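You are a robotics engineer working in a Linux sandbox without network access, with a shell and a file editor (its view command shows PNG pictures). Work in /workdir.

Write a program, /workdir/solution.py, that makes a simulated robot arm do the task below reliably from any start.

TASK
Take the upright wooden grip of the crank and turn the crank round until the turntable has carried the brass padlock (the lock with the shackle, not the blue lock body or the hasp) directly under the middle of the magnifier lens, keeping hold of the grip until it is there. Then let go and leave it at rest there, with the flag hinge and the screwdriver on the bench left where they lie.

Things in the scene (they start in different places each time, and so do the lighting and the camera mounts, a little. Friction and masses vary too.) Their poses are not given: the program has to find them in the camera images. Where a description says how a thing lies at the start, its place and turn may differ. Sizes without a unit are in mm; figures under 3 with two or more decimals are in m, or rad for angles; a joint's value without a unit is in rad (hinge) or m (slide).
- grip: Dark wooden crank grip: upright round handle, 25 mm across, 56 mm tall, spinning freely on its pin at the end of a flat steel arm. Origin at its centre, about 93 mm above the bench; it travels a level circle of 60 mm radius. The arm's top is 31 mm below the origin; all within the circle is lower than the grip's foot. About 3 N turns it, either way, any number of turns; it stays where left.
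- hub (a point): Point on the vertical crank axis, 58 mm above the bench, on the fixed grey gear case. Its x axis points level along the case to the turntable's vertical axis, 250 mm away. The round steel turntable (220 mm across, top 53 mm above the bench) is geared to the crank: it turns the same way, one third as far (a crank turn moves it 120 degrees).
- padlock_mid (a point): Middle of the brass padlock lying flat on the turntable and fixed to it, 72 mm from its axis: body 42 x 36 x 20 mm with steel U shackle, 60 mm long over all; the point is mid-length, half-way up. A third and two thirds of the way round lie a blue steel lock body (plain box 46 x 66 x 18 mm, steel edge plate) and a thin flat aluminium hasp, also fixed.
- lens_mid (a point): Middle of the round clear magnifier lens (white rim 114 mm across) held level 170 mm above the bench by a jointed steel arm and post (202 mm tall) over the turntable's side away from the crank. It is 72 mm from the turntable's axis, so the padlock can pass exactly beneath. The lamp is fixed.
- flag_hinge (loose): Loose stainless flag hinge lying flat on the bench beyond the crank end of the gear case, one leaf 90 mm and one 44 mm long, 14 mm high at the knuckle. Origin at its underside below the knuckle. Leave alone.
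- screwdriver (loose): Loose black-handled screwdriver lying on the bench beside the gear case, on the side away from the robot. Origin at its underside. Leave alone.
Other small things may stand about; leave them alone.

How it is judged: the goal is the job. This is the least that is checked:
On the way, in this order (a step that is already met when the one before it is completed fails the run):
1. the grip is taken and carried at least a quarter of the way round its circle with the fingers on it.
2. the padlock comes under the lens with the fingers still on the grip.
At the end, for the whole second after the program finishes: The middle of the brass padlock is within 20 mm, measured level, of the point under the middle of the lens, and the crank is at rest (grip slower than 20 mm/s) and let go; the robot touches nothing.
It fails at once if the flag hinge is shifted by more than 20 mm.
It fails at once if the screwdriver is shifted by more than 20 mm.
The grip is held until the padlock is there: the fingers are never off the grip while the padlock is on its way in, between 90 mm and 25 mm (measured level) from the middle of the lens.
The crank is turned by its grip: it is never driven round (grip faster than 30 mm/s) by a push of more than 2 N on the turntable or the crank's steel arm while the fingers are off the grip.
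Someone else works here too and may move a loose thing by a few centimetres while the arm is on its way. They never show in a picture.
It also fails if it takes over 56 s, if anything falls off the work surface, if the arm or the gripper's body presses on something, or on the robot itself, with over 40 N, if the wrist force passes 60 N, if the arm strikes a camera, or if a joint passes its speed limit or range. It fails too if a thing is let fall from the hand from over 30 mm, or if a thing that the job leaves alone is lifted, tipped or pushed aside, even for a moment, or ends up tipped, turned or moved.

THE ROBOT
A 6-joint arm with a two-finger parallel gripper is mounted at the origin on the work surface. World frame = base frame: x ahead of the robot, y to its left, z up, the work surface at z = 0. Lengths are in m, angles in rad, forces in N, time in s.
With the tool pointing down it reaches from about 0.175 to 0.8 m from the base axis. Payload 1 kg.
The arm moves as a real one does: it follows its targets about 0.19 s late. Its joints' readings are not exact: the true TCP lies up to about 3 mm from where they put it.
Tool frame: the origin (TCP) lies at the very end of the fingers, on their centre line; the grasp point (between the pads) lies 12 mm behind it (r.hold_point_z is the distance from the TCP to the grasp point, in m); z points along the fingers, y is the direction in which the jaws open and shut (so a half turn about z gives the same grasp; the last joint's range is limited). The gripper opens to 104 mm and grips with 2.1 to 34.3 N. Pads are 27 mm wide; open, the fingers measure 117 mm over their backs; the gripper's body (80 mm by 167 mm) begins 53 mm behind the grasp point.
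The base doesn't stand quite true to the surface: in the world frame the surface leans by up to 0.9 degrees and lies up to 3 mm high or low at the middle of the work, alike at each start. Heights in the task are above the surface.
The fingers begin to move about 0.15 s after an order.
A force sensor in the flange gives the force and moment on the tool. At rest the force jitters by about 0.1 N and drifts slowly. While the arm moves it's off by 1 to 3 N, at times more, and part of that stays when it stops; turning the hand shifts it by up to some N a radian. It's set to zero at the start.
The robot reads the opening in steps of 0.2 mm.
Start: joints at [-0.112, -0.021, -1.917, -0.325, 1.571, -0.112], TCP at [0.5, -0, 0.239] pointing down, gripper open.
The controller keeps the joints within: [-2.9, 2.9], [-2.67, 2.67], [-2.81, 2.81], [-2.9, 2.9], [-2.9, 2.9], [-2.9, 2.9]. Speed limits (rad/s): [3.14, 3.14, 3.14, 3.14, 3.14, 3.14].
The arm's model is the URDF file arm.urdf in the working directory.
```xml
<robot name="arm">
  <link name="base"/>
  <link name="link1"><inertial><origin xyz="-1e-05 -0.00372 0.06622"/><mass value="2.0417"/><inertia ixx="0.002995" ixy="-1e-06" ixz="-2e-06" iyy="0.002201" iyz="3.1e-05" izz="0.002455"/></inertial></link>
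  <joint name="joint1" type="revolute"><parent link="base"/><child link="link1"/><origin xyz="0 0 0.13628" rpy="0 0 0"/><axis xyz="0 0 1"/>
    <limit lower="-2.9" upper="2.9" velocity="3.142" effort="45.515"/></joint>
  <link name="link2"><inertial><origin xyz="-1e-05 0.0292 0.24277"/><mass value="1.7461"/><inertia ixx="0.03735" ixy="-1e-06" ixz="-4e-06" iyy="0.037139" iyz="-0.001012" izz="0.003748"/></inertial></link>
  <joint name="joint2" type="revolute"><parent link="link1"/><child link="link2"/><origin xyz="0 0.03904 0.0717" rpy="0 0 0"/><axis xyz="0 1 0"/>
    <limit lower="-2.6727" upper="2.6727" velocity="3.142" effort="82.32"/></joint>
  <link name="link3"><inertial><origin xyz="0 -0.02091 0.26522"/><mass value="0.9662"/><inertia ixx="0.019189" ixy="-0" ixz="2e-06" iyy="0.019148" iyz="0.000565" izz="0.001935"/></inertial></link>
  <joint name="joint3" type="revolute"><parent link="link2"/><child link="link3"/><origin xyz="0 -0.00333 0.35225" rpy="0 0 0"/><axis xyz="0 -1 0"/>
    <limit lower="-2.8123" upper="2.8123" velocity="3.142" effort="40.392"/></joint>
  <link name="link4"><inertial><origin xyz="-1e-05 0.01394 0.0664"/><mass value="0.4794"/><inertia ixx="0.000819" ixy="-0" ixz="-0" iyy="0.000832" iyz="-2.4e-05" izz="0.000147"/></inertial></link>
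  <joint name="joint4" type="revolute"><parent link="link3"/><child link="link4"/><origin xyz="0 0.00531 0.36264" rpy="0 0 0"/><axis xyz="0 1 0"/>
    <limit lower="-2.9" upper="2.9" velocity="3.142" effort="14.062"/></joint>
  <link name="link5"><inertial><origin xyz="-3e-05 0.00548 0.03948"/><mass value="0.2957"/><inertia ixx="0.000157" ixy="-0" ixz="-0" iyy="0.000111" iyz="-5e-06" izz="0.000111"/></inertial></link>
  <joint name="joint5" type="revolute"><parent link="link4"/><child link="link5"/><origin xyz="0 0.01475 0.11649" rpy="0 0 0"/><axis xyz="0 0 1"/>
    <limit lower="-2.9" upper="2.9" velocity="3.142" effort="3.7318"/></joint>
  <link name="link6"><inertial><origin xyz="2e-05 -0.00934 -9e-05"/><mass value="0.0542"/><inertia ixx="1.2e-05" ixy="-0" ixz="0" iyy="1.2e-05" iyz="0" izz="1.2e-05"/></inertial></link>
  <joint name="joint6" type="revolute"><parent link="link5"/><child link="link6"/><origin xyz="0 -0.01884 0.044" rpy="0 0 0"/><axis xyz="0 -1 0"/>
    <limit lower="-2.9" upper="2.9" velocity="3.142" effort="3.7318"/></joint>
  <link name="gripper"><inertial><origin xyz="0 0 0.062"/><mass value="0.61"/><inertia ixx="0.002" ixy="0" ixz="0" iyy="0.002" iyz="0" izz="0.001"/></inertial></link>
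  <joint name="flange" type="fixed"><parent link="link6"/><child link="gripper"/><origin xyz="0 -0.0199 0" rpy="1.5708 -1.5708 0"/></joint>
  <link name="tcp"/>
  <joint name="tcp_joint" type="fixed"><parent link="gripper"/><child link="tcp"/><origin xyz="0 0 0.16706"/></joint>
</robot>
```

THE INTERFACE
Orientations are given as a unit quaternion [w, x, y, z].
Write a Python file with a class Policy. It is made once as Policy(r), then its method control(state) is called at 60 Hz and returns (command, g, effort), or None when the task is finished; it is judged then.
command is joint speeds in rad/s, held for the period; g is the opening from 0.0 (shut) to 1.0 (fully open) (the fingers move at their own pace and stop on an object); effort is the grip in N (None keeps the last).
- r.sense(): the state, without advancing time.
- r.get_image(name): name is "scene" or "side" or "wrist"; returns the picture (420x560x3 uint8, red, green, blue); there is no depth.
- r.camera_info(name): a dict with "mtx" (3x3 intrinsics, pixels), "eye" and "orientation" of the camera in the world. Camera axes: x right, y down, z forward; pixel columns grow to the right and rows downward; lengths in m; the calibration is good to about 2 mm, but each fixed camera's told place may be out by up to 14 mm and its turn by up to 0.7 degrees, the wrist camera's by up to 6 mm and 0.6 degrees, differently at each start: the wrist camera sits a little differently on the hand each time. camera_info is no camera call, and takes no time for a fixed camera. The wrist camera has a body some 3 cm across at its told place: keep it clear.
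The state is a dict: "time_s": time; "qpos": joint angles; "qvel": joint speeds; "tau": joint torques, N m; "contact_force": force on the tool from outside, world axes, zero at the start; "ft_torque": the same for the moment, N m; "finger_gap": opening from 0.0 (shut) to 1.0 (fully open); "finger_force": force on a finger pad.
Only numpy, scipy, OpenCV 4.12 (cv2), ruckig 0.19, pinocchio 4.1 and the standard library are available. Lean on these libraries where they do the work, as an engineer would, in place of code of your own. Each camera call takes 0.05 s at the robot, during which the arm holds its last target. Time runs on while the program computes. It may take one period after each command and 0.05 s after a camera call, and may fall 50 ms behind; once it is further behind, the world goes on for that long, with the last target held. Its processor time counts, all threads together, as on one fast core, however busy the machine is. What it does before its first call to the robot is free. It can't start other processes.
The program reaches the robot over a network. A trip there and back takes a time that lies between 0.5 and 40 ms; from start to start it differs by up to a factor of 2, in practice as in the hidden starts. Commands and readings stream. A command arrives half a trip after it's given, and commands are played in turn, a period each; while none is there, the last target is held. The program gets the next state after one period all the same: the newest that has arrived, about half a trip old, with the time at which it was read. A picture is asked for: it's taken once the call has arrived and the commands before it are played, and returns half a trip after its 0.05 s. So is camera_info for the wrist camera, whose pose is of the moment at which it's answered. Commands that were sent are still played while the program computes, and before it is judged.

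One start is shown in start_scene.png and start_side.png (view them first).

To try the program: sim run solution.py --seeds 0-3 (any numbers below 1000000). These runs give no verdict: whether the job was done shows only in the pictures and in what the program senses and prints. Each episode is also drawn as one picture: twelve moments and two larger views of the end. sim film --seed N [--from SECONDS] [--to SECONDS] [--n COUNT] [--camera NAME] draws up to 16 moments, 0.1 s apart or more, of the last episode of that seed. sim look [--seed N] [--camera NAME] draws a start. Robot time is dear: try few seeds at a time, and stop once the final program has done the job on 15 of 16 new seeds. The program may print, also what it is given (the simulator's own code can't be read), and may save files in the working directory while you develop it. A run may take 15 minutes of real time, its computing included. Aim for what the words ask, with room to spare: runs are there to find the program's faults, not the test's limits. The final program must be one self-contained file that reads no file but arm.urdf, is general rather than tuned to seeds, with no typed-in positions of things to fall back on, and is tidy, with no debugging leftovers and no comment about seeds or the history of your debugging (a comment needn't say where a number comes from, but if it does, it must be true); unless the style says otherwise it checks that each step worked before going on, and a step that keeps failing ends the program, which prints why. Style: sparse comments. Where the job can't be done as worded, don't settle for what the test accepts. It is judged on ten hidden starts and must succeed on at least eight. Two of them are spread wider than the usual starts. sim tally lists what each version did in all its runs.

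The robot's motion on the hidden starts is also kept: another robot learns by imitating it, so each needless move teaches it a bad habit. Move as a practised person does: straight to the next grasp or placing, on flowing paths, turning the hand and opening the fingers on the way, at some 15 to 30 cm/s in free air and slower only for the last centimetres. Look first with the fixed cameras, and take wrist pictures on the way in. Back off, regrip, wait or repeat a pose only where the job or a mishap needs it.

View /workdir/start_scene.png

View /workdir/start_side.png

```bash
cd /workdir; ls -la; sim --help; sim run --help; sim look --help; sim film --help; nproc; python3 -c "import matplotlib"
```

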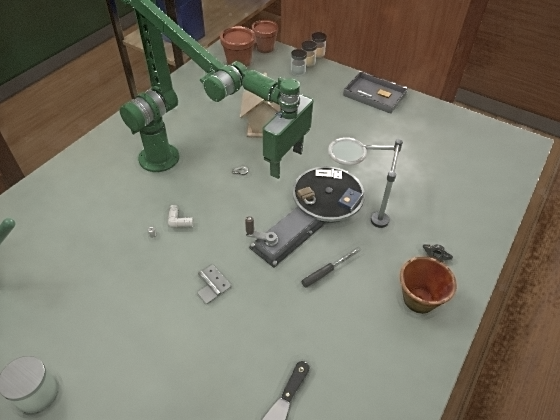

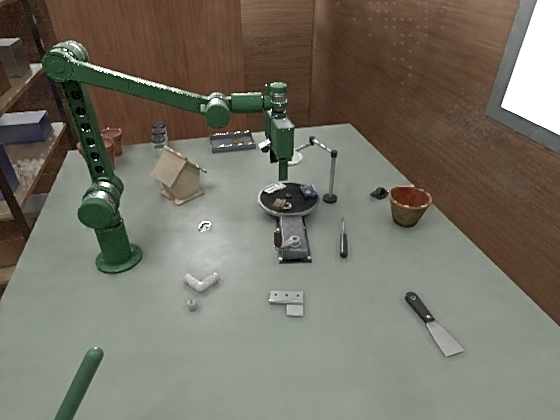

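```text
total 632
drwxr-xr-x  3 agent agent   4096 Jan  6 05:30 .
drwxr-xr-x 23 root  root    4096 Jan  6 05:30 ..
-rw-r--r--  1 agent agent   3043 Jan  1  1970 arm.urdf
drwxr-xr-x  2 agent agent   4096 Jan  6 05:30 pics
-rw-r--r--  1 agent agent 308005 Jan  1  1970 start_scene.png
-rw-r--r--  1 agent agent 317343 Jan  1  1970 start_side.png
usage: sim [-h] {run,look,film,tally} ...

positional arguments:
  {run,look,film,tally}

options:
  -h, --help            show this help message and exit
usage: sim run [-h] [--seeds SEEDS] [--film] program

positional arguments:
  program

options:
  -h, --help     show this help message and exit
  --seeds SEEDS
  --film
usage: sim look [-h] [--seed SEED] [--camera CAMERA]

options:
  -h, --help       show this help message and exit
  --seed SEED
  --camera CAMERA
usage: sim film [-h] [--seed SEED] [--from START] [--to STOP] [--n N]
                [--camera CAMERA]

options:
  -h, --help       show this help message and exit
  --seed SEED
  --from START
  --to STOP
  --n N
  --camera CAMERA
4
Traceback (most recent call last):
  File "<string>", line 1, in <module>
    import matplotlib
ModuleNotFoundError: No module named 'matplotlib'
```

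```bash
cd /workdir; mkdir -p dev; cat > dev/snap.py <<'E'
import numpy as np, pickle, time, os
class Policy:
    def __init__(s,r):
        d={}
        for n in ('scene','side','wrist'):
            d[n]=r.get_image(n); d[n+'_info']=r.camera_info(n); print(n,d[n+'_info'])
        d['state']=r.sense(); print(d['state'], r.hold_point_z, [a for a in dir(r) if a[0]!='_'])
        pickle.dump(d,open('dev/snap_%d.pkl'%time.time_ns(),'wb'))
    def control(s,st): return None
E
time sim run dev/snap.py --seeds 0-1; ls dev pics; time sim look --seed 2; ls pics
```

```text
seed 0: ran (1.47 s)
  peaks (forces smoothed over 0.04 s; joint_speed as a share of its limit): {'wrist_N': 0.02, 'joint_speed': 0.0}
  printed:
    scene {'mtx': array([[482.7885975 ,   0.        , 281.37509833],
           [  0.        , 482.7885975 , 206.42038117],
           [  0.        ,   0.        ,   1.        ]]), 'eye': array([ 0.96701542, -0.83894765,  1.13001269]), 'orientation': array([-0.34470742,  0.8966147 ,  0.26065615, -0.09652591])}
    side {'mtx': array([[384.27958396,   0.        , 279.28838836],
           [  0.        , 384.27958396, 215.13960819],
           [  0.        ,   0.        ,   1.        ]]), 'eye': array([ 0.24974941, -0.98872479,  0.77298391]), 'orientation': array([-0.46082555,  0.87649511, -0.12768016,  0.0556229 ])}
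    wrist {'mtx': array([[303.63852848,   0.        , 281.94799873],
           [  0.        , 303.63852848, 216.53132534],
           [  0.        ,   0.        ,   1.        ]]), 'eye': array([ 0.57293064, -0.02275209,  0.38252556]), 'orientation': array([ 0.09853875,  0.70140183, -0.69887977, -0.09946184])}
    {'time_s': 0.175, 'qpos': array([-0.1096906 , -0.0191581 , -1.9165257 , -0.32011717,  1.5724598 ,
           -0.11186305]), 'qvel': array([ 2.76099664e-05,  1.41497656e-04,  2.65926000e-04, -1.02278647e-03,
            1.38349345e-03, -6.63204831e-04]), 'tau': array([-6.23077585e-02, -8.52872924e+00,  1.01594657e+01, -1.84813249e+00,
           -1.62091376e-02, -6.37770546e-04]), 'contact_force': array([0.05065355, 0.16417607, 0.05777705]), 'ft_torque': array([-0.00378542,  0.00342525,  0.01100914]), 'finger_force': 0.0, 'finger_gap': 1.0} 0.0115 ['PlanningError', 'camera_info', 'get_image', 'hold_point_z', 'sense']
seed 1: ran (1.48 s)
  peaks (forces smoothed over 0.04 s; joint_speed as a share of its limit): {'wrist_N': 0.02, 'joint_speed': 0.0}
  printed:
    scene {'mtx': array([[482.7885975 ,   0.        , 281.37509833],
           [  0.        , 482.7885975 , 206.42038117],
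           [  0.        ,   0.        ,   1.        ]]), 'eye': array([ 0.9546273 , -0.81581588,  1.12294057]), 'orientation': array([-0.33020637,  0.90752819,  0.24283375, -0.09158664])}
    side {'mtx': array([[384.27958396,   0.        , 279.28838836],
           [  0.        , 384.27958396, 215.13960819],
           [  0.        ,   0.        ,   1.        ]]), 'eye': array([ 0.26645084, -0.99210038,  0.76974585]), 'orientation': array([-0.46464015,  0.87711391, -0.10977941,  0.05224182])}
    wrist {'mtx': array([[303.63852848,   0.        , 281.94799873],
           [  0.        , 303.63852848, 216.53132534],
           [  0.        ,   0.        ,   1.        ]]), 'eye': array([ 0.57293129, -0.02274603,  0.38252684]), 'orientation': array([ 0.09853875,  0.70140183, -0.69887977, -0.09946184])}
    {'time_s': 0.1833, 'qpos': array([-0.10969933, -0.01917037, -1.91651282, -0.32012562,  1.57246882,
           -0.1118503 ]), 'qvel': array([ 3.74063195e-04, -2.27126055e-04, -9.12391075e-04, -2.20373581e-04,
           -6.83448003e-04,  6.90983476e-05]), 'tau': array([-6.40607951e-02, -8.52567705e+00,  1.01319645e+01, -1.83752007e+00,
           -2.21356593e-02, -2.15798084e-03]), 'contact_force': array([0.09971067, 0.13295129, 0.11311591]), 'ft_torque': array([-0.00207783,  0.00093123, -0.01759117]), 'finger_force': 0.0, 'finger_gap': 1.0} 0.0115 ['PlanningError', 'camera_info', 'get_image', 'hold_point_z', 'sense']
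2 run
dev:
snap.py
snap_1799213455026429791.pkl
snap_1799213455059353164.pkl

pics:
picture: /workdir/pics/look_1.png
look_1.png

real	0m2.688s
user	0m0.018s
sys	0m0.009s

real	0m1.532s
user	0m0.025s
sys	0m0.000s
```

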